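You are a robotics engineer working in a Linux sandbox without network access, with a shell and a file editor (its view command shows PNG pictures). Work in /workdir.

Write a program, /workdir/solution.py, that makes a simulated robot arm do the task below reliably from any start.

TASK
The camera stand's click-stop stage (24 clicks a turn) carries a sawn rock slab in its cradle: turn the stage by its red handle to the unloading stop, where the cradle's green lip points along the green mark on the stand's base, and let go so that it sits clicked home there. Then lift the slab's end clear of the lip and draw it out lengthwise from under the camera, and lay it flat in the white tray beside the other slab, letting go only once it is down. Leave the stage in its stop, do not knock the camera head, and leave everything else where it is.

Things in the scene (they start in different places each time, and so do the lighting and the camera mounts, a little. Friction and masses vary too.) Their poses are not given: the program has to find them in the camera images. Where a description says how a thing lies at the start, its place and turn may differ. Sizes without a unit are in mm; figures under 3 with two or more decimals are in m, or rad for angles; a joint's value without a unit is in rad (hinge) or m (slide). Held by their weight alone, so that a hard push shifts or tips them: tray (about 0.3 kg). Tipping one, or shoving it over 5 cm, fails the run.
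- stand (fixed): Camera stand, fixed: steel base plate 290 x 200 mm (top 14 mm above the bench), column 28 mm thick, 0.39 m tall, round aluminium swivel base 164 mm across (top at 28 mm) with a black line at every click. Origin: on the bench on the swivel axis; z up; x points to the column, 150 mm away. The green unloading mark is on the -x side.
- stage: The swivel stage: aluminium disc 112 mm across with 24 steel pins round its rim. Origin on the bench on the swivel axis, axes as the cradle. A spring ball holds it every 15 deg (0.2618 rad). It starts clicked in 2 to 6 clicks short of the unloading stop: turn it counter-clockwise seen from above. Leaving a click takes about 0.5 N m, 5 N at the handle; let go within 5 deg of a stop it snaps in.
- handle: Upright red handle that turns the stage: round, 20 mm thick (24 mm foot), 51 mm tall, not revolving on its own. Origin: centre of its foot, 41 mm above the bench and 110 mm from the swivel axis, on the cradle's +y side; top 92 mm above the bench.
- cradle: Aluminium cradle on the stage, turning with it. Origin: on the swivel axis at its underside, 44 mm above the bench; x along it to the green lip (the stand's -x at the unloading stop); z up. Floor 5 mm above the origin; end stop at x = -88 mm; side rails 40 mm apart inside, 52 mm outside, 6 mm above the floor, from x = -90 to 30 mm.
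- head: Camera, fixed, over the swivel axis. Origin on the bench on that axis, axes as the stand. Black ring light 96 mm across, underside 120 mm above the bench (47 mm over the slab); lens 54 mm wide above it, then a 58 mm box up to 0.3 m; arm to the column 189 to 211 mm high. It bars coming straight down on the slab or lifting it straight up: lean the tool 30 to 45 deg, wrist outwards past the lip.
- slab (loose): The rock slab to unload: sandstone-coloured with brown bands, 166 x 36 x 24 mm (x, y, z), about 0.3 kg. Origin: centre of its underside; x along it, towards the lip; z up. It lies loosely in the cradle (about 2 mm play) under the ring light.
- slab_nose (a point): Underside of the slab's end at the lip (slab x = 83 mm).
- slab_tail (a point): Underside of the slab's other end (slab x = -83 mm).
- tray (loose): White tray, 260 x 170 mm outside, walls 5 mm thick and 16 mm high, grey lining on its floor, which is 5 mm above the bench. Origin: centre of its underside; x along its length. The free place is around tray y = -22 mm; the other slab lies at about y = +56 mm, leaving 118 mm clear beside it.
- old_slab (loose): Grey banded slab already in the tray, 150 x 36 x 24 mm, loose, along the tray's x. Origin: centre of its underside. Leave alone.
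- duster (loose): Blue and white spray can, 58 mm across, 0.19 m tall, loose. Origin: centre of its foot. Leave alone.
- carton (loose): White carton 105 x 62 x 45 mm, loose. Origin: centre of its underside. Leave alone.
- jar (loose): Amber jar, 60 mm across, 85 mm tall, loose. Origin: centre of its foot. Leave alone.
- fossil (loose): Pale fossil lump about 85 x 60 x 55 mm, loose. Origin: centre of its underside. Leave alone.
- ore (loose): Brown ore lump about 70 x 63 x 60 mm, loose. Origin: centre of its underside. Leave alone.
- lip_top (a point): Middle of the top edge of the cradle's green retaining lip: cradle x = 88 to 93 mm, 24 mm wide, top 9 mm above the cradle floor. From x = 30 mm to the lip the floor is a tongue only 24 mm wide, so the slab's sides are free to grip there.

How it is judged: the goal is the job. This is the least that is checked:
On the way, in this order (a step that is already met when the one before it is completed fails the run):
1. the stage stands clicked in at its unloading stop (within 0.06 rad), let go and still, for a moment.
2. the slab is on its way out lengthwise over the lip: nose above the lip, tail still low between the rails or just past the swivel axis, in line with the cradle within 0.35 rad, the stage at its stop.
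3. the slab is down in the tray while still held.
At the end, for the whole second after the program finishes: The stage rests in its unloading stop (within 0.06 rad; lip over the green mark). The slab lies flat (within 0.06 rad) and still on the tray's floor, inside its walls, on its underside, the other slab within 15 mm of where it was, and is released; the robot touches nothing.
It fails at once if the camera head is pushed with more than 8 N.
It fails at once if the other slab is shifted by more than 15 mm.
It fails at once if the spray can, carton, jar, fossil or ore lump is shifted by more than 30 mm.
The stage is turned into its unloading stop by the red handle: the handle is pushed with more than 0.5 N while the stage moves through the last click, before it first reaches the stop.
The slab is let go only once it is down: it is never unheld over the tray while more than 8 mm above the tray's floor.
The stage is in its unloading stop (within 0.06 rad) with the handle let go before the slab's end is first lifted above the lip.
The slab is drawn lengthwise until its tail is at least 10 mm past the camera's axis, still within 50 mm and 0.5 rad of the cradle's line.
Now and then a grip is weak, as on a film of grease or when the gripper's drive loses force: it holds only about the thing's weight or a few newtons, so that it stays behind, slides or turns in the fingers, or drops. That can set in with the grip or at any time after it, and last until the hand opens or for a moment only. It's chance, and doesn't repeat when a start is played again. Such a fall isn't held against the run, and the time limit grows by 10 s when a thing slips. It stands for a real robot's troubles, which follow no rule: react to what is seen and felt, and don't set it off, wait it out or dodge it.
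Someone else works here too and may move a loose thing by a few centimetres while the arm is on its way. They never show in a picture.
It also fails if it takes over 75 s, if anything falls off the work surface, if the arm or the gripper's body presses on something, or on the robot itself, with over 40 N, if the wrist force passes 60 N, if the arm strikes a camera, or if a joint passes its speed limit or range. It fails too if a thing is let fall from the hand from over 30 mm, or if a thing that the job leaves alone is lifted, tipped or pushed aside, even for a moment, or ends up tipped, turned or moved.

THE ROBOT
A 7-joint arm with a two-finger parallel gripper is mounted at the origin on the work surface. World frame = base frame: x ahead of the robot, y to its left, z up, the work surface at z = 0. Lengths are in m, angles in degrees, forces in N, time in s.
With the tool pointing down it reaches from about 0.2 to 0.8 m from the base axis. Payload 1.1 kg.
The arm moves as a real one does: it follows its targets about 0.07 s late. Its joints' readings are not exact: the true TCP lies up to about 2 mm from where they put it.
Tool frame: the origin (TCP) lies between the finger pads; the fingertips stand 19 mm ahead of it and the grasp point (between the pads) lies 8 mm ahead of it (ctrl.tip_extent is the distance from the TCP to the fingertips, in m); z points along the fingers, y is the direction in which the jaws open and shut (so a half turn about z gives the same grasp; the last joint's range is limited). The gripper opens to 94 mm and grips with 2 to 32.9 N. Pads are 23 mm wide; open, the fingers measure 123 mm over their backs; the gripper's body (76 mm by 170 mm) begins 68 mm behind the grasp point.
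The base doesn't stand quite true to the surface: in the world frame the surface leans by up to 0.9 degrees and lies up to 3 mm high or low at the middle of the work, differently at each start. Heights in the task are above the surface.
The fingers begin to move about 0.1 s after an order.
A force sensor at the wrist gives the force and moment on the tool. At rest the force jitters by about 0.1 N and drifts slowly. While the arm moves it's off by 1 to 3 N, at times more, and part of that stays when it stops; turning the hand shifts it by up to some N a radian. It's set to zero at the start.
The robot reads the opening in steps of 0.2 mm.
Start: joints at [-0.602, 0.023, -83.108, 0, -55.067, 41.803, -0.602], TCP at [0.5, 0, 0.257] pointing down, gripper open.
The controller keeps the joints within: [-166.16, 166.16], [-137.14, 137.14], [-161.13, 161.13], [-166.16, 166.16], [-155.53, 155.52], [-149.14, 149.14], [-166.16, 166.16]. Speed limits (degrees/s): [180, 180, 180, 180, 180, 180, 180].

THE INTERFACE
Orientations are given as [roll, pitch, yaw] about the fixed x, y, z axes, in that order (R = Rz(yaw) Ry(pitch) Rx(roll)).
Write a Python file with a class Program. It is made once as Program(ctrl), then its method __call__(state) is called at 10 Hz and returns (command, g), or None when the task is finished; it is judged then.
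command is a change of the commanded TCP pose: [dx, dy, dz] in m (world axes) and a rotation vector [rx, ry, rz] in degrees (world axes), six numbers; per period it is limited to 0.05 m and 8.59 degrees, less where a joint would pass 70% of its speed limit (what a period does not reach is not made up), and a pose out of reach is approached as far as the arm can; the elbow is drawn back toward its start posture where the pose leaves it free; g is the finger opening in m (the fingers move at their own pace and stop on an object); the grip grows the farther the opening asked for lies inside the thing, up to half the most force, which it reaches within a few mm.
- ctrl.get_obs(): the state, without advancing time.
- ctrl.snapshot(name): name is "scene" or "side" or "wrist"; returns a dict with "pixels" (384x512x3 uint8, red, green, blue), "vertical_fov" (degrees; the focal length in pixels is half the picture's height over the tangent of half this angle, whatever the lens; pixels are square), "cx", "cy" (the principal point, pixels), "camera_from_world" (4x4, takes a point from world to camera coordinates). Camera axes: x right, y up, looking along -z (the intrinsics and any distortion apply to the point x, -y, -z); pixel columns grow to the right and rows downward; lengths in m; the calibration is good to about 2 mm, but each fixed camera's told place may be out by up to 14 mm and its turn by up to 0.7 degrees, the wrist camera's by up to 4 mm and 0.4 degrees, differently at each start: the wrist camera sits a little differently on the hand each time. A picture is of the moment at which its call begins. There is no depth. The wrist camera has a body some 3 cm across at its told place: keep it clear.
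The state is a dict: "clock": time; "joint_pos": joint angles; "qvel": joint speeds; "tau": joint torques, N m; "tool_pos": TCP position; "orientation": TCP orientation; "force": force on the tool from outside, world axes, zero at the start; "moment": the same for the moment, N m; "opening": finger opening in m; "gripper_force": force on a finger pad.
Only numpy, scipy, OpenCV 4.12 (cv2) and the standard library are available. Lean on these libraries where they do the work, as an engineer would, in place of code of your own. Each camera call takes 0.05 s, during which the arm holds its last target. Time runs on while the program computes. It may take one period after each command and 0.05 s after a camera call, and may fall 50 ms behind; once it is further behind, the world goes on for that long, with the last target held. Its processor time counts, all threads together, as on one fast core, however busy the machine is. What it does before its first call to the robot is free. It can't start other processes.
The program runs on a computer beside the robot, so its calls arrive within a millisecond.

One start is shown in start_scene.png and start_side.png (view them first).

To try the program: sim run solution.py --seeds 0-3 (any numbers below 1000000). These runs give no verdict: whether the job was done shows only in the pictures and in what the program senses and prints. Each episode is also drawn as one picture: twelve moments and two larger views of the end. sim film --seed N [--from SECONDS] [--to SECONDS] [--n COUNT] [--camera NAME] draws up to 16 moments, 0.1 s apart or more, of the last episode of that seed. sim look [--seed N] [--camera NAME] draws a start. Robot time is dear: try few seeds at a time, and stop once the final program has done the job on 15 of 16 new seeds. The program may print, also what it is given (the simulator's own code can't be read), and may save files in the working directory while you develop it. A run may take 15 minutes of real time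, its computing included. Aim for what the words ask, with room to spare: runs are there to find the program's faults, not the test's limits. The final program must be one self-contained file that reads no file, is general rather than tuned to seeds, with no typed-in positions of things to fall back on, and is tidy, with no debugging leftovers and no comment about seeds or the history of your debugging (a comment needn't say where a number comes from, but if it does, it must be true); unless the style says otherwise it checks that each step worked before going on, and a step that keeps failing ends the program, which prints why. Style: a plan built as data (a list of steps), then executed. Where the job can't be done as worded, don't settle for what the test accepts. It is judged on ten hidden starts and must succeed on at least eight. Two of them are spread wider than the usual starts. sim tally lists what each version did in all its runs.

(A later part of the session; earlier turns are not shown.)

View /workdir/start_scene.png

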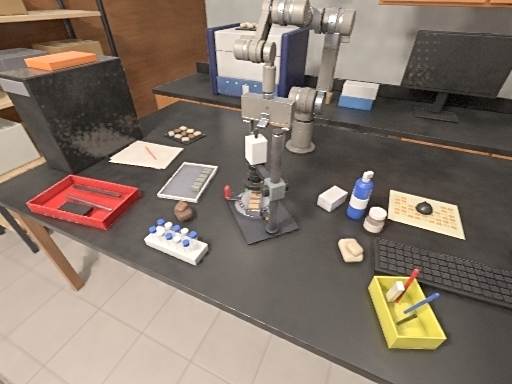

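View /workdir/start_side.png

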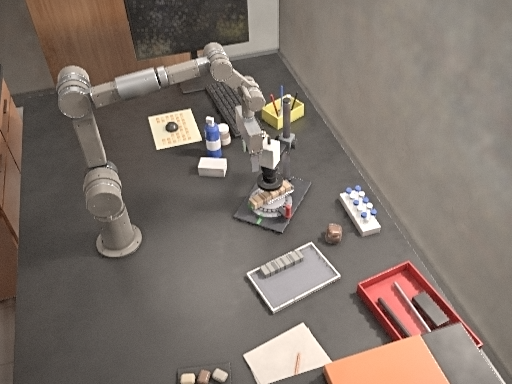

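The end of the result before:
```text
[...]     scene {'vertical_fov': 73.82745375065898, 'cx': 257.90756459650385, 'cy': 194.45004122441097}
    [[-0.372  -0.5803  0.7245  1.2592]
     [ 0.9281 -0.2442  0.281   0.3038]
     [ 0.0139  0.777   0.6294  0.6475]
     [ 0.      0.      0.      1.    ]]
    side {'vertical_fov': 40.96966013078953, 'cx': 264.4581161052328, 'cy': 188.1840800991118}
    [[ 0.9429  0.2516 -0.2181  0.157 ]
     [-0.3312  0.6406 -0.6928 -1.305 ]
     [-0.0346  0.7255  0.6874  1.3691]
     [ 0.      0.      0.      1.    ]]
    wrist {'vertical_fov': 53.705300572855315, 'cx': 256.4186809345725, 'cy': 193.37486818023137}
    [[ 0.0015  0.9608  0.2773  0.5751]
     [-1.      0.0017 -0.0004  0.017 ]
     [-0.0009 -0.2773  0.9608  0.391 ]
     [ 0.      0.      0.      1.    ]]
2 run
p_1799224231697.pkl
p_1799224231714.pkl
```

```bash
cd /workdir; cat > col.py <<'E'
import numpy as np, pickle, time, cv2
from scipy.spatial.transform import Rotation as Rot
np.set_printoptions(precision=4,suppress=True,linewidth=150)
def ori(az,lean):
    return Rot.from_euler('z',az,degrees=True)*Rot.from_euler('y',-lean,degrees=True)*Rot.from_matrix(np.diag([-1.,1,-1]))
class Program:
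    def __init__(s,ctrl):
        s.c=ctrl; s.g=0.094; s.gen=None; s.log=[]; s.sn=[]
    def __call__(s,st):
        s.st=st; s.log.append(st)
        if s.gen is None:
            s.p=st['tool_pos'].copy(); s.R=Rot.from_euler('xyz',st['orientation'],degrees=True); s.gen=s.main()
        r=next(s.gen,None)
        if r is None: pickle.dump((s.log,s.sn),open('d/c_%d.pkl'%(time.time()*1000),'wb'))
        return r
    def move(s,p,R,v=0.25,w=50):
        p0,R0=s.p.copy(),s.R; p=np.array(p); rv=(R*R0.inv()).as_rotvec()
        n=int(np.ceil(10*1.5*max(np.linalg.norm(p-p0)/v,np.degrees(np.linalg.norm(rv))/w)))+1
        for i in range(1,n+1):
            t=i/n; t=t*t*(3-2*t); q=p0+t*(p-p0); Q=Rot.from_rotvec(t*rv)*R0
            c=np.r_[q-s.p,(Q*s.R.inv()).as_rotvec(degrees=True)]; s.p,s.R=q,Q
            yield c,s.g
        for i in range(3): yield np.zeros(6),s.g
        Rm=Rot.from_euler('xyz',s.st['orientation'],degrees=True)
        print('%.1f'%s.st['clock'],s.st['tool_pos']-p,(Rm*R.inv()).as_rotvec(degrees=True),s.st['joint_pos'].round(0),s.st['force'])
    def snap(s,*ns):
        for n in ns: s.sn.append((n,s.c.get_obs(),s.c.snapshot(n)))
    def main(s):
        s.snap('scene','side')
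        yield from s.move([.45,0,.36],ori(0,0))
        s.snap('wrist')
        yield from s.move([.38,-.15,.30],ori(45,35))
        s.snap('wrist','scene','side')
        yield from s.move([.42,-.16,.22],ori(45,45))
        s.snap('wrist','scene','side')
        yield from s.move([.55,-.22,.22],ori(90,35))
        s.snap('wrist','scene','side')
        yield from s.move([.42,-.33,.28],ori(30,20))
        s.snap('wrist','scene','side')
        yield from s.move([.42,-.2,.25],ori(-45,0))
        s.snap('wrist')
        yield from s.move([.42,-.2,.25],ori(-130,0))
        s.snap('wrist','scene','side')
E
sim run col.py --seeds 0; cat > dump.py <<'E'
import pickle,sys,cv2,numpy as np,glob
f=sorted(glob.glob('d/c_*'))[int(sys.argv[1])]
log,sn=pickle.load(open(f,'rb'))
ims=[d['pixels'][...,::-1] for n,o,d in sn if n in sys.argv[2:]]
while len(ims)%3: ims.append(ims[0]*0)
cv2.imwrite('m1.png',np.vstack([np.hstack(ims[i:i+3]) for i in range(0,len(ims),3)]))
E
python3 dump.py -1 side scene; mv m1.png m2.png;  python3 dump.py -1 wrist
```

View /workdir/m1.png

View /workdir/m2.png

```text
seed 0: ran (16.35 s)
  peaks (forces smoothed over 0.04 s; joint_speed as a share of its limit): {'wrist_N': 0.82, 'joint_speed': 0.47}
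  printed:
    1.2 [0.0005 0.0006 0.0017] [ 0.0029 -0.21    0.0688] [ -1.  -7. -77.   0. -61.  49.  -1.] [ 0.2587  0.2153 -0.3968]
    3.4 [ 0.0001 -0.0002  0.002 ] [-0.1084 -0.1312  0.0107] [ -55.  -21. -103.   35.  -63.   39.  -94.] [-1.1004 -0.4615  0.218 ]
    4.5 [ 0.      0.0006 -0.0008] [ 0.2601  0.0341 -0.0094] [ -58.  -11. -110.   44.  -59.   34. -105.] [-0.8788 -0.138  -0.169 ]
    6.5 [ 0.0002 -0.0006  0.0005] [ 0.1919 -0.0194 -0.1048] [ -39.   31.  -58.   29.  -51.   61. -123.] [-1.4894 -0.6738 -0.1433]
    8.9 [0.0004 0.     0.0011] [ 0.0057 -0.1203  0.0006] [-53.   0. -83.  20. -53.  41. -81.] [-0.8439  0.0633 -0.1942]
    11.8 [-0.     -0.0003  0.0006] [-0.0858 -0.0848 -0.0592] [-26.  -6. -89.  -0. -57.  40.  19.] [ 0.6972 -0.6067 -0.0255]
    14.9 [0.0001 0.     0.0008] [-0.062   0.1138 -0.0043] [-26.  -5. -89.  -0. -57.  40. 104.] [ 0.2094 -2.275  -0.3318]
seed 0 drawn, picture: /workdir/pics/film_3_0.png
1 run
```

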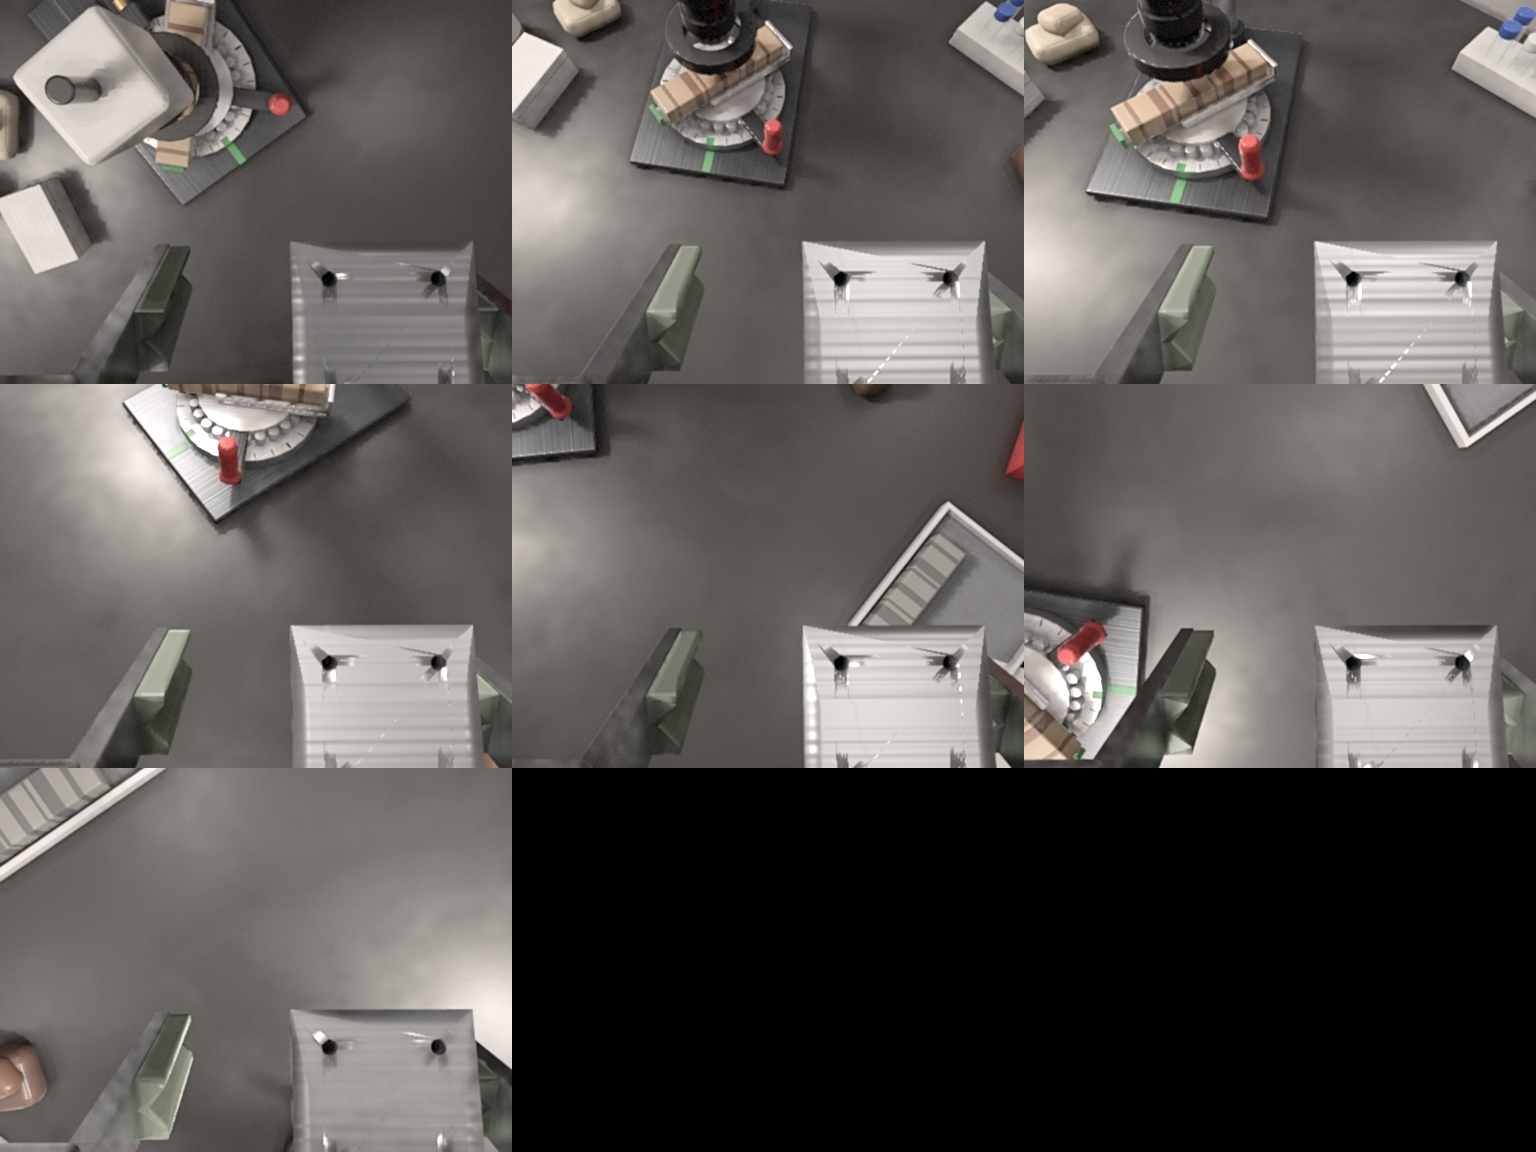

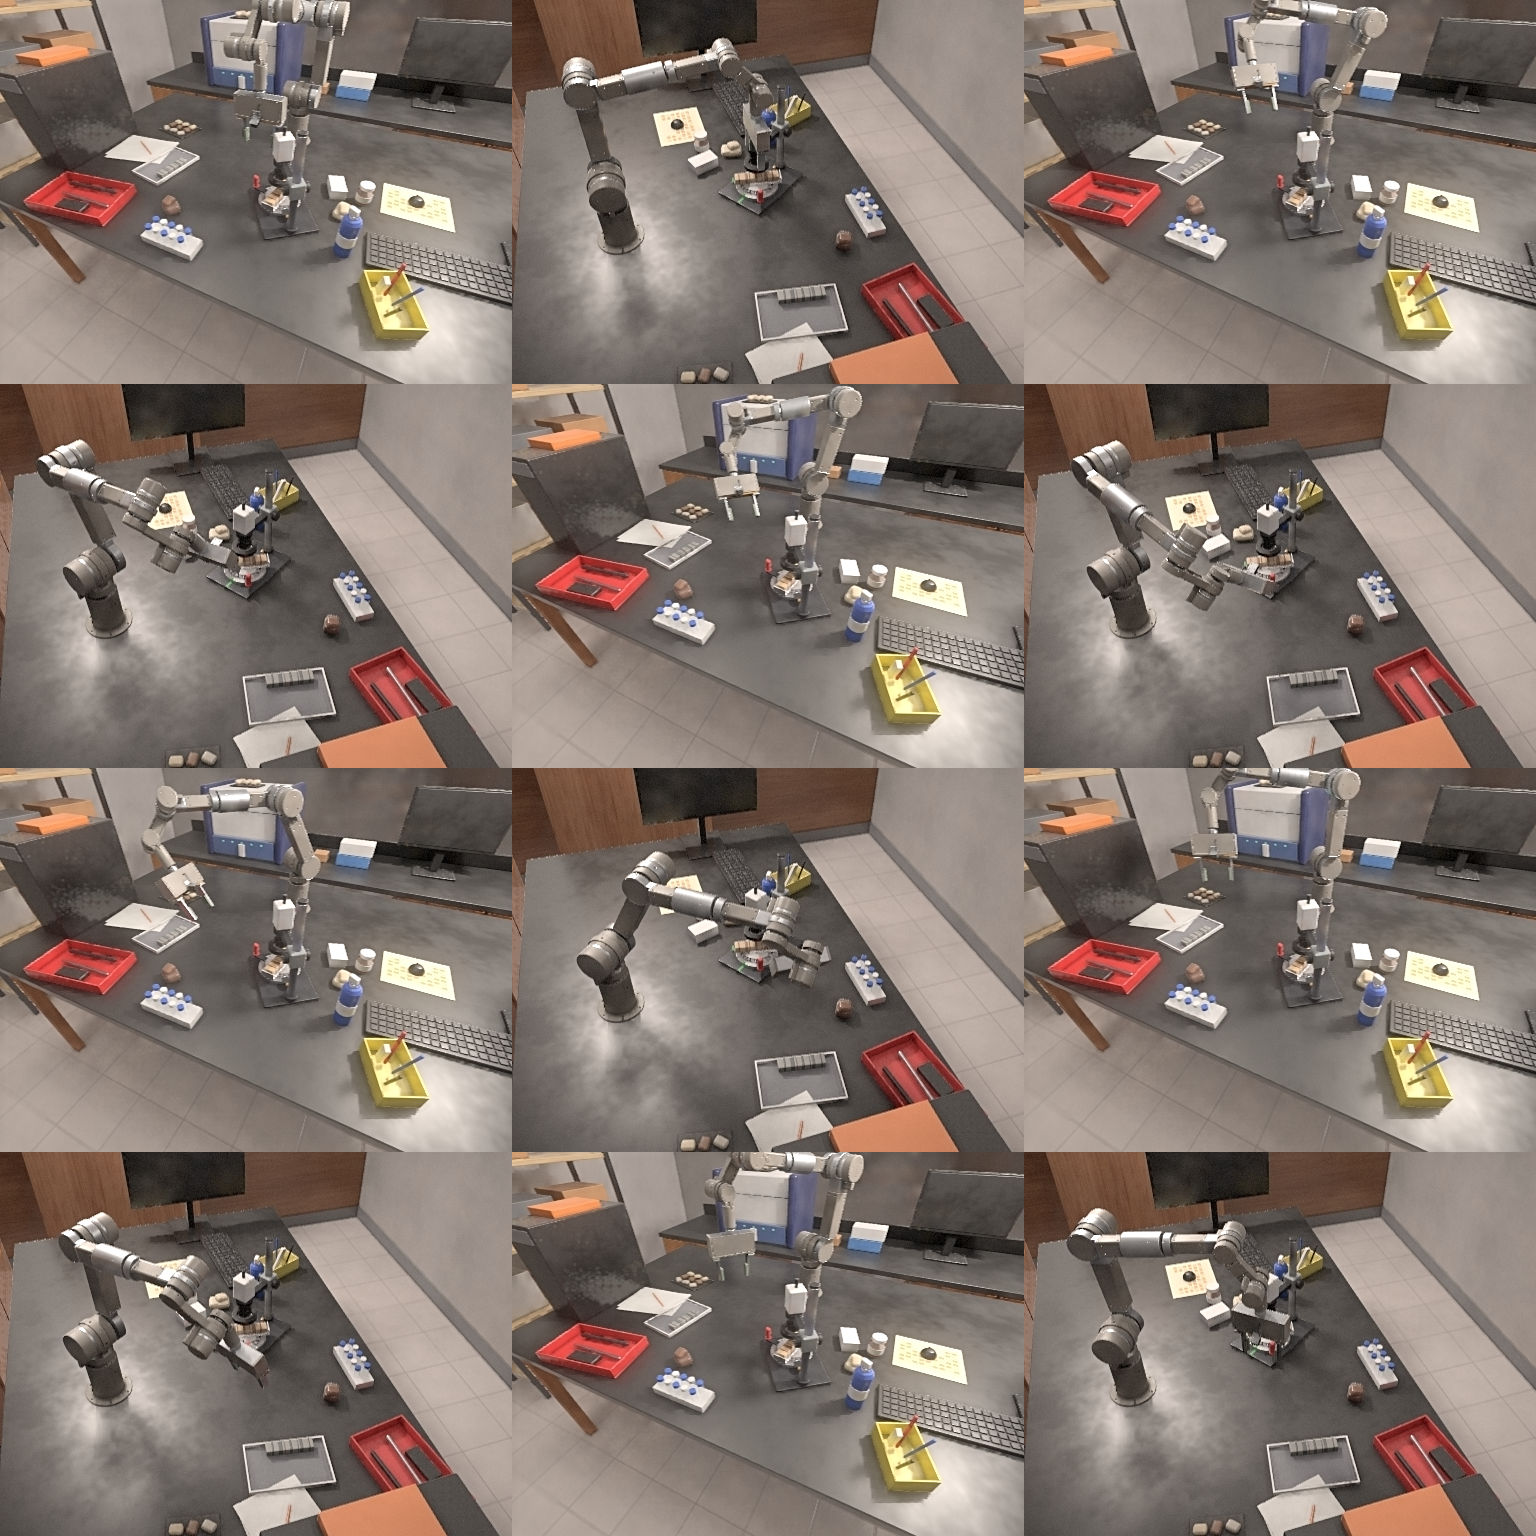

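```bash
cd /workdir; cat > z.py <<'E'
import pickle,sys,cv2,numpy as np,glob
log,sn=pickle.load(open(sorted(glob.glob('d/c_*'))[0],'rb'))
W=[d for n,o,d in sn if n=='wrist']
a=cv2.resize(W[2]['pixels'][0:230,50:300,::-1],None,fx=4,fy=4,interpolation=cv2.INTER_CUBIC)
b=cv2.resize(W[0]['pixels'][0:230,100:320,::-1],None,fx=4,fy=4,interpolation=cv2.INTER_CUBIC)
cv2.imwrite('m1.png',np.hstack([a,b]))
E
python3 z.py
```

View /workdir/m1.png

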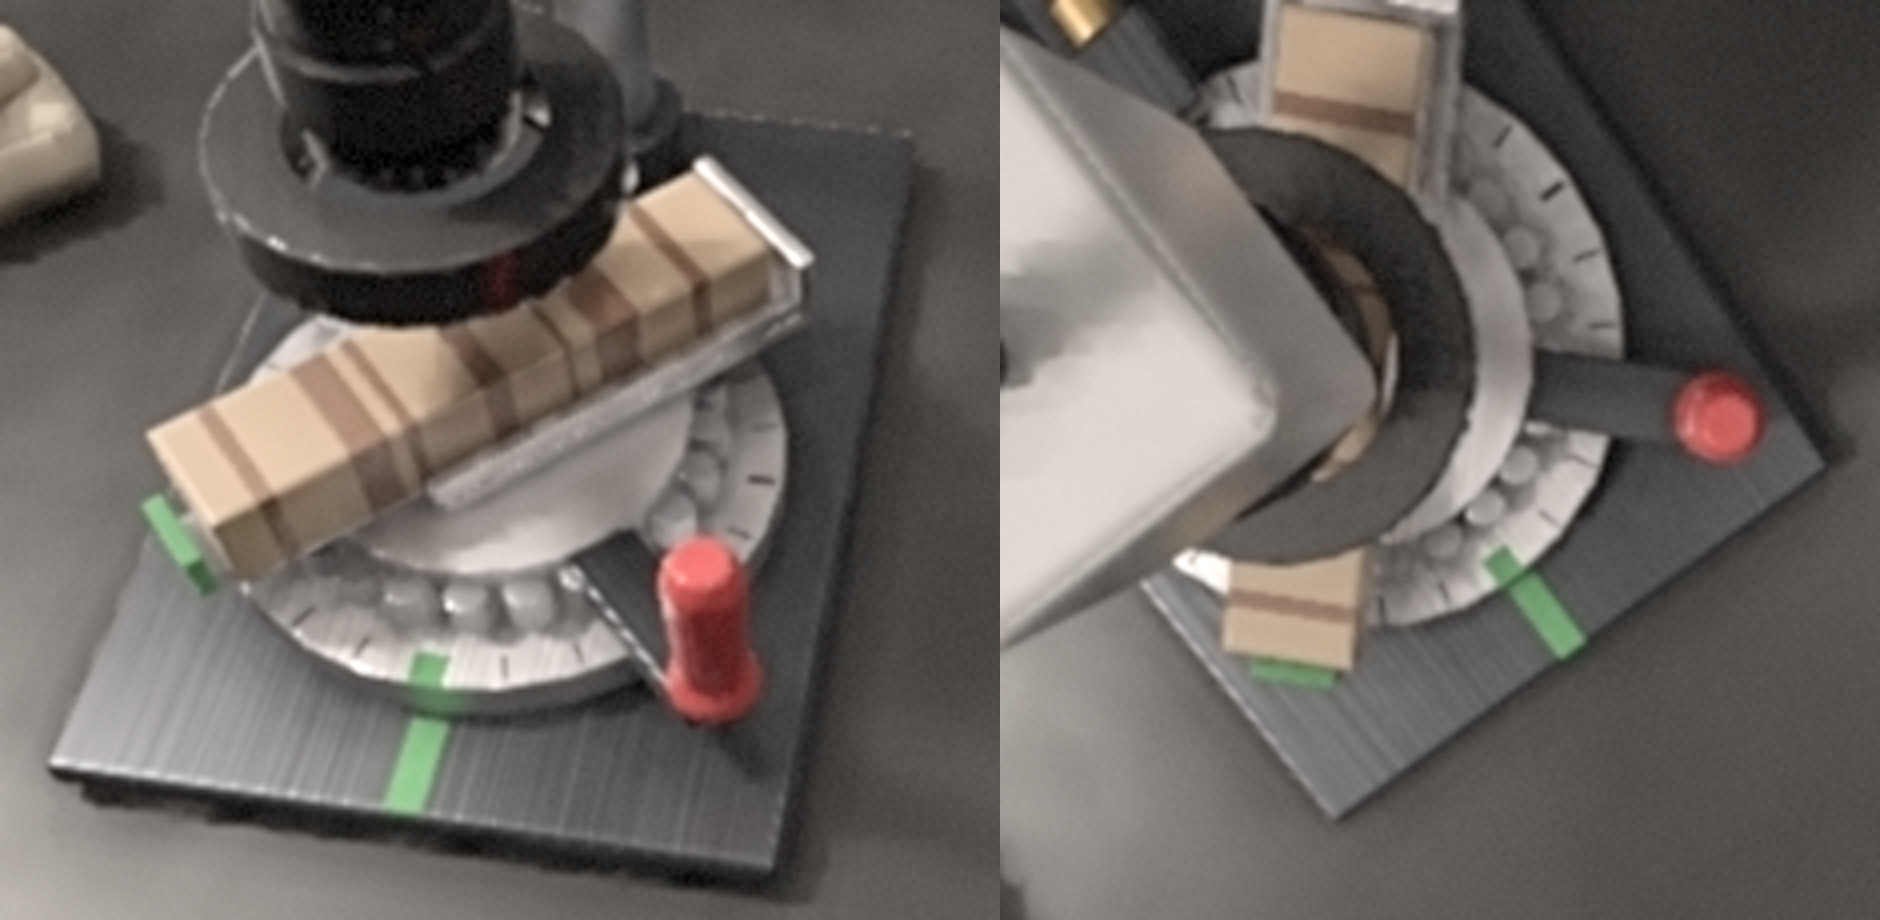

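```bash
cd /workdir; cat > p1.py <<'E'
"""Turn the camera stand's stage to its unloading stop and lay its slab in the tray.

The job is the list PLAN at the end of the file; Program executes it step by step.
Lengths are in m and angles in rad unless a name or a call says degrees.
"""
from collections import namedtuple

import cv2
import numpy as np
from scipy.ndimage import gaussian_filter1d, map_coordinates
from scipy.optimize import least_squares
from scipy.spatial import ConvexHull
from scipy.spatial.transform import Rotation

cv2.setNumThreads(1)
rad = np.radians

# ---------------------------------------------------------------- geometry

CLICK = rad(15)
HANDLE_RADIUS = 0.110
CRADLE_FLOOR = 0.049
SLAB_HALF = 0.083
SLAB_WIDTH = 0.036
TRAY_FLOOR = 0.005
FREE_PLACE_Y = -0.022
GRASP_AHEAD = 0.008


def pose(position=(0, 0, 0), rotvec=(0, 0, 0)):
    T = np.eye(4)
    T[:3, :3] = Rotation.from_rotvec(rotvec).as_matrix()
    T[:3, 3] = position
    return T


def shift(x=0.0, y=0.0, z=0.0):
    return pose((x, y, z))


def yawed(angle):
    return pose(rotvec=(0, 0, angle))


def pitched(angle):
    return pose(rotvec=(0, angle, 0))


def apply(T, points):
    return np.asarray(points) @ T[:3, :3].T + T[:3, 3]


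def inv(T):
    return np.linalg.inv(T)


def wrap(angle):
    return (angle + np.pi) % (2 * np.pi) - np.pi


def heading(T):
    return np.arctan2(T[1, 0], T[0, 0])


def turn_between(A, B):
    """Rotation vector, in world axes, that takes A's orientation to B's."""
    return Rotation.from_matrix(B[:3, :3] @ A[:3, :3].T).as_rotvec()


def hand_at(point, azimuth, lean):
    """TCP pose with the grasp point at `point` and the jaws level. The wrist camera is on the
    `azimuth` side of the hand and the fingers lean towards that side."""
    down = np.diag([-1.0, 1.0, -1.0, 1.0])
    return pose(point) @ yawed(azimuth) @ pitched(-lean) @ down @ shift(z=-GRASP_AHEAD)


def grid(xs, ys, zs):
    return np.stack(np.meshgrid(xs, ys, zs, indexing="ij"), -1).reshape(-1, 3).astype(float)


class Solid:
    """A convex part, sized in mm. `colour` names the channel in which its outline stands out;
    a part without one only hides others."""

    def __init__(self, corners, colour=None):
        self.corners = np.asarray(corners) / 1000
        self.colour = colour
        self.planes = np.unique(ConvexHull(self.corners).equations.round(7), axis=0)

    def hides(self, eye, points, margin=0.001):
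        """Which sight lines from `eye` to `points` pass through the part."""
        normals, offsets = self.planes[:, :3], self.planes[:, 3] - margin
        start = normals @ eye + offsets
        rate = (points - eye) @ normals.T
        t = -start / np.where(np.abs(rate) < 1e-12, 1e-12, rate)
        enter = np.where(rate < 0, t, 0).max(1)
        leave = np.where(rate >= 0, t, 1).min(1)
        return (enter < leave) & (enter < 0.99)


def box(xs, ys, zs, colour=None):
    return Solid(grid(xs, ys, zs), colour)


def cylinder(levels, x=0, y=0, colour=None, sides=20):
    """An upright round part from (radius, height) pairs."""
    a = np.arange(sides) * 2 * np.pi / sides
    rings = [np.c_[x + r * np.cos(a), y + r * np.sin(a), np.full(sides, z)] for r, z in levels]
    return Solid(np.vstack(rings), colour)


# The stand's frame has its origin on the bench, as has the stage's, whose x points to the lip.
MODELS = {
    "stand": [
        cylinder([(82, 27.8), (82, 28)], colour="light", sides=48),
        box((-110, -83), (-4, 4), (14, 14.4), "green"),
        cylinder([(48, 120), (48, 136)]),
        cylinder([(27, 136), (27, 230)]),
        box((-29, 29), (-29, 29), (215, 300)),
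        box((0, 150), (-20, 20), (189, 211)),
        box((70, 135), (-14, 14), (14, 45)),
    ],
    "stage": [
        cylinder([(10, 51), (10, 88), (7, 92)], y=110, colour="red"),
        cylinder([(12, 41), (12, 50)], y=110, colour="red"),
        box((88, 93), (-12, 12), (44, 58), "green"),
        box((-12, 12), (50, 110), (33, 41)),
        cylinder([(56, 28), (56, 44)]),
        box((-90, 30), (20, 26), (44, 55)),
        box((-90, 30), (-26, -20), (44, 55)),
        box((-93, -88), (-26, 26), (44, 70)),
        box((-90, 88), (-12, 12), (44, 48)),
    ],
    "slab": [box((-83, 83), (-18, 18), (0, 24), "warm")],
    "tray": [
        box((-130, 130), (80, 85), (5, 16), "light"),
        box((-130, 130), (-85, -80), (5, 16), "light"),
        box((125, 130), (-85, 85), (5, 16), "light"),
        box((-130, -125), (-85, 85), (5, 16), "light"),
        box((-85, 85), (36, 76), (5, 29)),
    ],
    "hand": [
        box((-48, 38), (-36, 16), (-110, -58)),
        box((-14, 14), (17, 66), (-60, 22)),
        box((-14, 14), (-66, -17), (-60, 22)),
    ],
}

# ------------------------------------------------------------------ vision


class View:
    """A picture with its calibration; `hand` is the TCP pose if the wrist camera took it."""

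    def __init__(self, shot, hand=None):
        self.hand = hand
        self.told = np.asarray(shot["camera_from_world"], float)
        self.camera = self.told
        rgb = shot["pixels"].astype(np.float32)
        self.height, self.width = rgb.shape[:2]
        self.focal = self.height / 2 / np.tan(rad(shot["vertical_fov"]) / 2)
        self.centre = np.array([shot["cx"], shot["cy"]])
        sample = rgb[::8, ::8].reshape(-1, 3) + 1
        tint = np.median(sample / sample.mean(1, keepdims=True), axis=0)
        r, g, b = cv2.split(rgb / tint)
        light = (r + g + b) / 3
        self.channels = {
            "light": light,
            "red": r - np.maximum(g, b),
            "green": g - np.maximum(r, b),
            "warm": np.minimum(r - b, 0.3 * light) * (r < 1.9 * g),
        }

    def mask(self, colour):
        share = {"red": 0.45, "green": 0.12, "warm": 0.17}[colour]
        return (self.channels[colour] > share * self.channels["light"] + 4).astype(np.float32)

    def eye(self):
        return inv(self.camera)[:3, 3]

    def project(self, points, camera=None):
        c = apply(self.camera if camera is None else camera, points)
        depth = np.maximum(-c[..., 2:], 1e-3)
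        return self.centre + self.focal * c[..., :2] * (1, -1) / depth

    def on_plane(self, pixel, z):
        """The point at height z that is seen at `pixel`."""
        u, v = (np.asarray(pixel) - self.centre) / self.focal
        ray = self.camera[:3, :3].T @ (u, -v, -1)
        eye = self.eye()
        return eye + ray * (z - eye[2]) / ray[2]

    def inside(self, pixels, border=3):
        limit = (self.width - 1 - border, self.height - 1 - border)
        return np.all((pixels >= border) & (pixels <= limit), axis=-1)

    def read(self, image, points):
        """Values of `image` at world points; zero outside the picture."""
        pixels = self.project(points)
        return map_coordinates(image, [pixels[..., 1], pixels[..., 0]], order=1)

    def from_above(self, image, centre, half, z, cell):
        """`image` redrawn as a map of the plane at height z: columns along x, rows along y."""
        axis = np.arange(-half, half + cell / 2, cell)
        x, y = np.meshgrid(centre[0] + axis, centre[1] + axis)
        pixels = self.project(np.dstack([x, y, np.full_like(x, z)])).astype(np.float32)
        return cv2.remap(image, pixels, None, cv2.INTER_LINEAR)


def outline(view, frame, solid, spacing=4):
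    """Points along a part's silhouette, in its own frame, and their outward picture normals."""
    pixels = view.project(apply(frame, solid.corners))
    ring = ConvexHull(pixels, qhull_options="QJ").vertices
    points, normals = [], []
    for i, j in zip(ring, np.roll(ring, -1)):
        side = pixels[j] - pixels[i]
        length = np.hypot(*side)
        count = min(int(length / spacing + 0.7), 40)
        if count:
            t = (np.arange(count)[:, None] + 0.5) / count
            points.append(solid.corners[i] + t * (solid.corners[j] - solid.corners[i]))
            normals.append(np.tile((side[1] / length, -side[0] / length), (count, 1)))
    if not points:
        return np.empty((0, 3)), np.empty((0, 2))
    return np.vstack(points), np.vstack(normals)


Edges = namedtuple("Edges", "body points normals pixels expected")


def match_edges(view, frames, reach):
    """Find, within `reach` pixels, the picture edge for each visible silhouette point."""
    if view.hand is not None:
        frames = dict(frames, hand=view.hand)
    eye = view.eye()
    inverse = {body: inv(frame) for body, frame in frames.items()}
    steps = np.arange(-reach - 1, reach + 1.1, 0.5)
    found = []
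    for body, frame in frames.items():
        for solid in (s for s in MODELS[body] if s.colour):
            points, normals = outline(view, frame, solid)
            world = apply(frame, points)
            pixels = view.project(world)
            keep = view.inside(pixels)
            for other, back in inverse.items():
                local_eye, local = apply(back, eye), apply(back, world)
                for cover in MODELS[other]:
                    if cover is not solid and keep.any():
                        keep &= ~cover.hides(local_eye, local)
            if not keep.any():
                continue
            points, normals, pixels = points[keep], normals[keep], pixels[keep]
            line = pixels[:, None] + steps[:, None] * normals[:, None]
            profile = map_coordinates(view.channels[solid.colour], [line[..., 1], line[..., 0]],
                                      order=1, mode="nearest")
            fall = -2 * gaussian_filter1d(profile, 1.5, axis=1, order=1, mode="nearest")
            peak = (fall * np.exp(-0.5 * (steps / reach) ** 2))[:, 2:-2].argmax(1) + 2
            rows = np.arange(len(peak))
            a, b, c = fall[rows, peak - 1], fall[rows, peak], fall[rows, peak + 1]
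            bend = np.minimum(a - 2 * b + c, -1e-6)
            offset = steps[peak] + 0.5 * np.clip(0.5 * (a - c) / bend, -1, 1)
            good = b > (8 if solid.colour == "light" else 3)
            seen = pixels + offset[:, None] * normals
            found.append(Edges(body, points[good], normals[good], seen[good], len(good)))
    return found


def fit(views, scene, start, spread, reaches, mean=None):
    """Fit parameters so that the models' silhouettes lie on the pictures' edges.

    scene(x, view) gives the camera's and the bodies' poses; `spread` is each parameter's prior
    uncertainty about `mean`. Returns the parameters and, for each body, the share of its visible
    outline that was found in place.
    """
    mean = np.array(start if mean is None else mean, float)
    spread = np.asarray(spread, float)
    u = (np.asarray(start, float) - mean) / spread

    def errors(u, matches):
        for view, edges in zip(views, matches):
            camera, frames = scene(mean + u * spread, view)
            for e in edges:
                at = view.project(apply(frames[e.body], e.points), camera)
                yield e, ((at - e.pixels) * e.normals).sum(1)

    def residuals(u, matches, scale):
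        r = np.concatenate([r for _, r in errors(u, matches)] + [[]])
        return np.r_[0.5 * scale * np.sign(r) * np.sqrt(np.log1p((r / scale) ** 2)), u]

    for reach in reaches:
        matches = []
        for view in views:
            view.camera, frames = scene(mean + u * spread, view)
            matches.append(match_edges(view, frames, reach))
        u = least_squares(residuals, u, args=(matches, max(0.8, reach / 4)), max_nfev=4).x
    hits, expected = {}, {}
    for e, r in errors(u, matches):
        hits[e.body] = hits.get(e.body, 0) + np.sum(np.abs(r) < 1.5)
        expected[e.body] = expected.get(e.body, 0) + e.expected
    return mean + u * spread, {body: hits[body] / max(expected[body], 20) for body in hits}


def spot_stage(view):
    """Rough pose of the stage: a red upright with the slab lying crosswise beside it."""
    count, _, stats, centres = cv2.connectedComponentsWithStats(view.mask("red").astype(np.uint8))
    warm, green = view.mask("warm"), cv2.dilate(view.mask("green"), np.ones((3, 3)))
    on = grid(np.linspace(-0.075, 0.075, 13), (-0.012, 0, 0.012), (0.070,))
    off = np.vstack([grid(np.linspace(-0.07, 0.07, 8), (-0.05, 0.055), (0.060,)),
                     grid((-0.105, 0.105), (-0.01, 0, 0.01), (0.070,))])
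    lip = grid((0.091,), (-0.008, 0, 0.008), (0.056,))
    turns = [yawed(a) @ shift(y=-HANDLE_RADIUS) for a in rad(np.arange(0, 360, 2))]
    on, off, lip = (np.array([apply(T, p) for T in turns]) for p in (on, off, lip))
    best, best_score = None, 0.4
    for i in range(1, count):
        handle = view.on_plane(centres[i], 0.067)
        area = stats[i, cv2.CC_STAT_AREA] * (np.linalg.norm(handle - view.eye()) / view.focal) ** 2
        if not 2.5e-4 < area < 2e-3:
            continue
        foot = handle * (1, 1, 0)
        score = (view.read(warm, on + foot).mean(1) - view.read(warm, off + foot).mean(1)
                 + 0.3 * view.read(green, lip + foot).mean(1))
        if score.max() > best_score:
            best, best_score = pose(foot) @ turns[score.argmax()], score.max()
    return best


def clicks_to_mark(views, stages):
    """How many clicks counter-clockwise of the lip the green mark lies, or None if unseen."""
    mark = grid(np.linspace(0.070, 0.080, 3), (0,), (0.028,))
    mark = np.vstack([mark, grid(np.linspace(0.088, 0.108, 6), (0,), (0.014,))])
    choices = np.arange(-3, 10)
    score = np.zeros(len(choices))
    for view, stage in zip(views, stages):
        green = cv2.dilate(view.mask("green"), np.ones((3, 3)))
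        lip = view.project(apply(stage, MODELS["stage"][2].corners))
        cv2.fillConvexPoly(green, cv2.convexHull(lip.round().astype(np.int32)), 0)
        score += [view.read(green, apply(stage @ yawed(k * CLICK), mark)).mean() for k in choices]
    return int(choices[score.argmax()]) if score.max() > 0.2 else None


def best_match(image, template, angles, cell, centre):
    """Best (score, x, y, angle) of a turned template in a map made by View.from_above."""
    size = template.shape[0]
    best = (-np.inf, 0, 0, 0)
    for angle in angles:
        M = cv2.getRotationMatrix2D(((size - 1) / 2,) * 2, -np.degrees(angle), 1)
        scores = cv2.matchTemplate(image, cv2.warpAffine(template, M, (size, size)), cv2.TM_CCORR)
        _, score, _, at = cv2.minMaxLoc(scores)
        if score > best[0]:
            xy = centre[:2] + cell * (np.array(at) + (size - image.shape[0]) / 2)
            best = (score, *xy, angle)
    return best


def rectangle_distance(half_x, half_y, extent, cell):
    """Template grid of signed distances to a rectangle's edge."""
    n = int(extent / cell)
    x, y = np.meshgrid(*[np.arange(-n, n + 1) * cell] * 2)
    return np.maximum(np.abs(x) - half_x, np.abs(y) - half_y)


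def spot_tray(view, centre, search, angles, cell):
    """Rough pose of the tray, from its thin bright rim, and the share of the rim that was seen."""
    top = view.from_above(view.channels["light"], centre, 0.165 + search, 0.013, cell)
    kernel = cv2.getStructuringElement(cv2.MORPH_ELLIPSE, (int(0.012 / cell) * 2 + 1,) * 2)
    ridge = np.clip((cv2.morphologyEx(top, cv2.MORPH_TOPHAT, kernel) - 12) / 30, 0, 1)
    d = np.abs(rectangle_distance(0.1275, 0.0825, 0.165, cell))
    rim, beside = d < 0.0035, (d > 0.009) & (d < 0.016)
    template = (rim / rim.sum() - 0.7 * beside / beside.sum()).astype(np.float32)
    score, x, y, angle = best_match(ridge, template, angles, cell, centre)
    return shift(x, y) @ yawed(angle), score


def with_old_slab_on_left(view, tray):
    """The tray's frame, turned half round if need be so that the banded slab lies at +y."""
    def banding(y):
        lines = np.array([grid(np.linspace(-0.07, 0.07, 60), (y + dy,), (0.027,))
                          for dy in (-0.008, 0, 0.008)])
        light = view.read(view.channels["light"], apply(tray, lines)).mean(0)
        return np.median(np.abs(light[3:] - light[:-3]))
    return tray if banding(0.056) > banding(-0.056) else tray @ yawed(np.pi)


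def spot_slab(view, centre, search, z):
    """Rough pose of the slab, taken as level at about height z, and how well it matched."""
    cell = 0.003
    top = view.from_above(view.mask("warm"), centre, 0.11 + search, z + 0.018, cell)
    d = rectangle_distance(SLAB_HALF, SLAB_WIDTH / 2, 0.11, cell)
    on, off = d < 0, (d > 0.008) & (d < 0.022)
    template = (on / on.sum() - off / off.sum()).astype(np.float32)
    score, x, y, angle = best_match(top, template, rad(np.arange(0, 180, 5)), cell, centre)
    return shift(x, y, z) @ yawed(angle), score

E
cat > dbg.py <<'E'
from p1 import *
import pickle,glob
np.set_printoptions(precision=4,suppress=True,linewidth=170)
def tp(o):
    T=np.eye(4);T[:3,:3]=Rotation.from_euler('xyz',o['orientation'],degrees=True).as_matrix();T[:3,3]=o['tool_pos'];return T
def mk(n,o,d):
    v=View(d,tp(o) if n=='wrist' else None); v.rgb=d['pixels']; return v
def draw(v,frames,reach=3,s=2):
    im=cv2.resize(v.rgb[...,::-1],None,fx=s,fy=s,interpolation=cv2.INTER_CUBIC)
    for e in match_edges(v,frames,reach):
        for p,q in zip(v.project(apply(frames[e.body],e.points)),e.pixels):
            cv2.circle(im,tuple(((p+.5)*s*16-8).astype(int)),16,(255,255,0) if np.hypot(*(p-q))<1.5 else (255,0,255),-1,cv2.LINE_AA,4)
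    return im
def tile(ims,n,f='m1.png'):
    ims=list(ims)
    while len(ims)%n: ims.append(ims[0]*0)
    cv2.imwrite(f,np.vstack([np.hstack(ims[i:i+n]) for i in range(0,len(ims),n)]))
E
cat > t1.py <<'E'
from dbg import *
import time
log,sn=pickle.load(open(sorted(glob.glob('d/c_*'))[0],'rb'))
V=[mk(*s) for s in sn]
for s,v in zip(sn,V):
    t=time.time();T=spot_stage(v)
    print(s[0],None if T is None else (T[:3,3],np.degrees(heading(T)),clicks_to_mark([v],[T])),time.time()-t)
    if s[0]=='side':
        t=time.time();T,sc=spot_tray(v,np.array([.45,0]),.55,rad(np.arange(0,180,4)),.005);T=with_old_slab_on_left(v,T);print('  tray',T[:3,3],np.degrees(heading(T)),sc,time.time()-t)
W=[v for v in V if v.hand is not None][:4]
tile([(np.dstack([v.mask('warm'),v.mask('green'),v.mask('red')])*255).astype(np.uint8) for v in V[:2]+W],3,'m2.png')
T=spot_stage(W[1]);k=clicks_to_mark([W[1]],[T])
def scene(x,v):
    st=pose(x[:3],(x[3],x[4],0))@yawed(x[5]); sg=st@yawed(np.pi-x[12])
    return pose(x[6:9],x[9:12])@v.told,dict(stand=st,stage=sg,slab=sg@shift(x[13],x[14],CRADLE_FLOOR)@yawed(x[15]))
x0=np.r_[T[:3,3],0,0,heading(T)+k*CLICK+np.pi,np.zeros(6),k*CLICK,0,0,0]
sp=[.02,.02,.003,.01,.01,.1]+[.0025]*3+[.004]*3+[.005,.003,.0012,.01]
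for ws in ([W[1]],[W[2]],W[:3],W):
    t=time.time();x,q=fit(ws,scene,x0,sp,(12,6,3,2));print(x,q,time.time()-t)
tile([draw(v,scene(x,v)[1]) for v in W],2)
E
OMP_NUM_THREADS=1 python3 t1.py
```

View /workdir/m1.png

View /workdir/m2.png

```text
scene (array([0.5098, 0.093 , 0.    ]), np.float64(168.0), None) 0.020224332809448242
side (array([0.5107, 0.0993, 0.    ]), np.float64(172.0), 3) 0.024181127548217773
  tray [ 0.48 -0.48  0.  ] -8.0 0.5971024036407471 0.11720657348632812
wrist (array([0.5223, 0.1012, 0.    ]), np.float64(172.0), 3) 0.013460636138916016
wrist (array([0.5224, 0.0972, 0.    ]), np.float64(170.0), 3) 0.013061046600341797
scene (array([0.5108, 0.0931, 0.    ]), np.float64(168.0), None) 0.016228437423706055
side (array([0.5399, 0.0904, 0.    ]), np.float64(156.0), 3) 0.029322147369384766
  tray [ 0.48 -0.48  0.  ] -8.0 0.5984311103820801 0.12699508666992188
wrist (array([0.5189, 0.0975, 0.    ]), np.float64(172.0), 3) 0.014554023742675781
scene (array([0.5069, 0.0939, 0.    ]), np.float64(170.0), None) 0.013889312744140625
side (array([-0.455 ,  2.0959,  0.    ]), np.float64(-100.0), None) 0.021641254425048828
  tray [ 0.48 -0.48  0.  ] -8.0 0.6007288694381714 0.07758092880249023
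wrist None 0.015347957611083984
scene (array([0.506 , 0.0934, 0.    ]), np.float64(170.0), None) 0.028986454010009766
side (array([-0.4442,  2.0676,  0.    ]), np.float64(-108.00000000000001), None) 0.02765941619873047
  tray [ 0.48 -0.48  0.  ] -8.0 0.5965826511383057 0.07992053031921387
wrist None 0.01193690299987793
scene (array([0.509 , 0.0926, 0.    ]), np.float64(168.0), None) 0.014333724975585938
side (array([-0.4563,  2.0965,  0.    ]), np.float64(-94.00000000000001), None) 0.018963098526000977
  tray [ 0.48 -0.48  0.  ] -8.0 0.6008641719818115 0.09618115425109863
wrist None 0.014542818069458008
wrist None 0.013531684875488281
scene (array([0.817, 0.511, 0.   ]), np.float64(80.0), None) 0.02090311050415039
side (array([-0.4277,  1.9076,  0.    ]), np.float64(-100.0), None) 0.023909330368041992
  tray [ 0.48 -0.48  0.  ] -8.0 0.5964213609695435 0.07840299606323242
[ 0.5202  0.0986  0.0015  0.0057  0.0024  6.913  -0.      0.0003  0.001   0.0011  0.0011 -0.0003  0.7854 -0.0007 -0.0002 -0.001 ] {'stand': np.float64(1.0), 'stage': np.float64(0.8620689655172413), 'slab': np.float64(0.9302325581395349)} 0.15552973747253418
[ 0.5205  0.0991  0.001   0.0055  0.0026  6.9183 -0.      0.0003  0.0006  0.0009  0.001  -0.0005  0.7853 -0.0005  0.0001 -0.0015] {'stand': np.float64(0.96875), 'stage': np.float64(0.8615384615384616), 'slab': np.float64(0.9615384615384616)} 0.15726661682128906
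[ 0.5239  0.0988  0.0017  0.0062  0.0013  6.9152 -0.0015 -0.0013  0.0019 -0.0004  0.0029  0.      0.7853 -0.0004 -0.0004  0.0004] {'stand': np.float64(0.972972972972973), 'stage': np.float64(0.8650306748466258), 'slab': np.float64(0.9492753623188406)} 0.4473114013671875
[ 0.5236  0.1005  0.0005  0.0081  0.0001  6.9177 -0.0005 -0.0015  0.0032 -0.0006  0.0025 -0.0017  0.7853 -0.0003 -0.0005 -0.0003] {'stand': np.float64(0.9676113360323887), 'stage': np.float64(0.8450704225352113), 'slab': np.float64(0.967741935483871)} 0.5521388053894043
```

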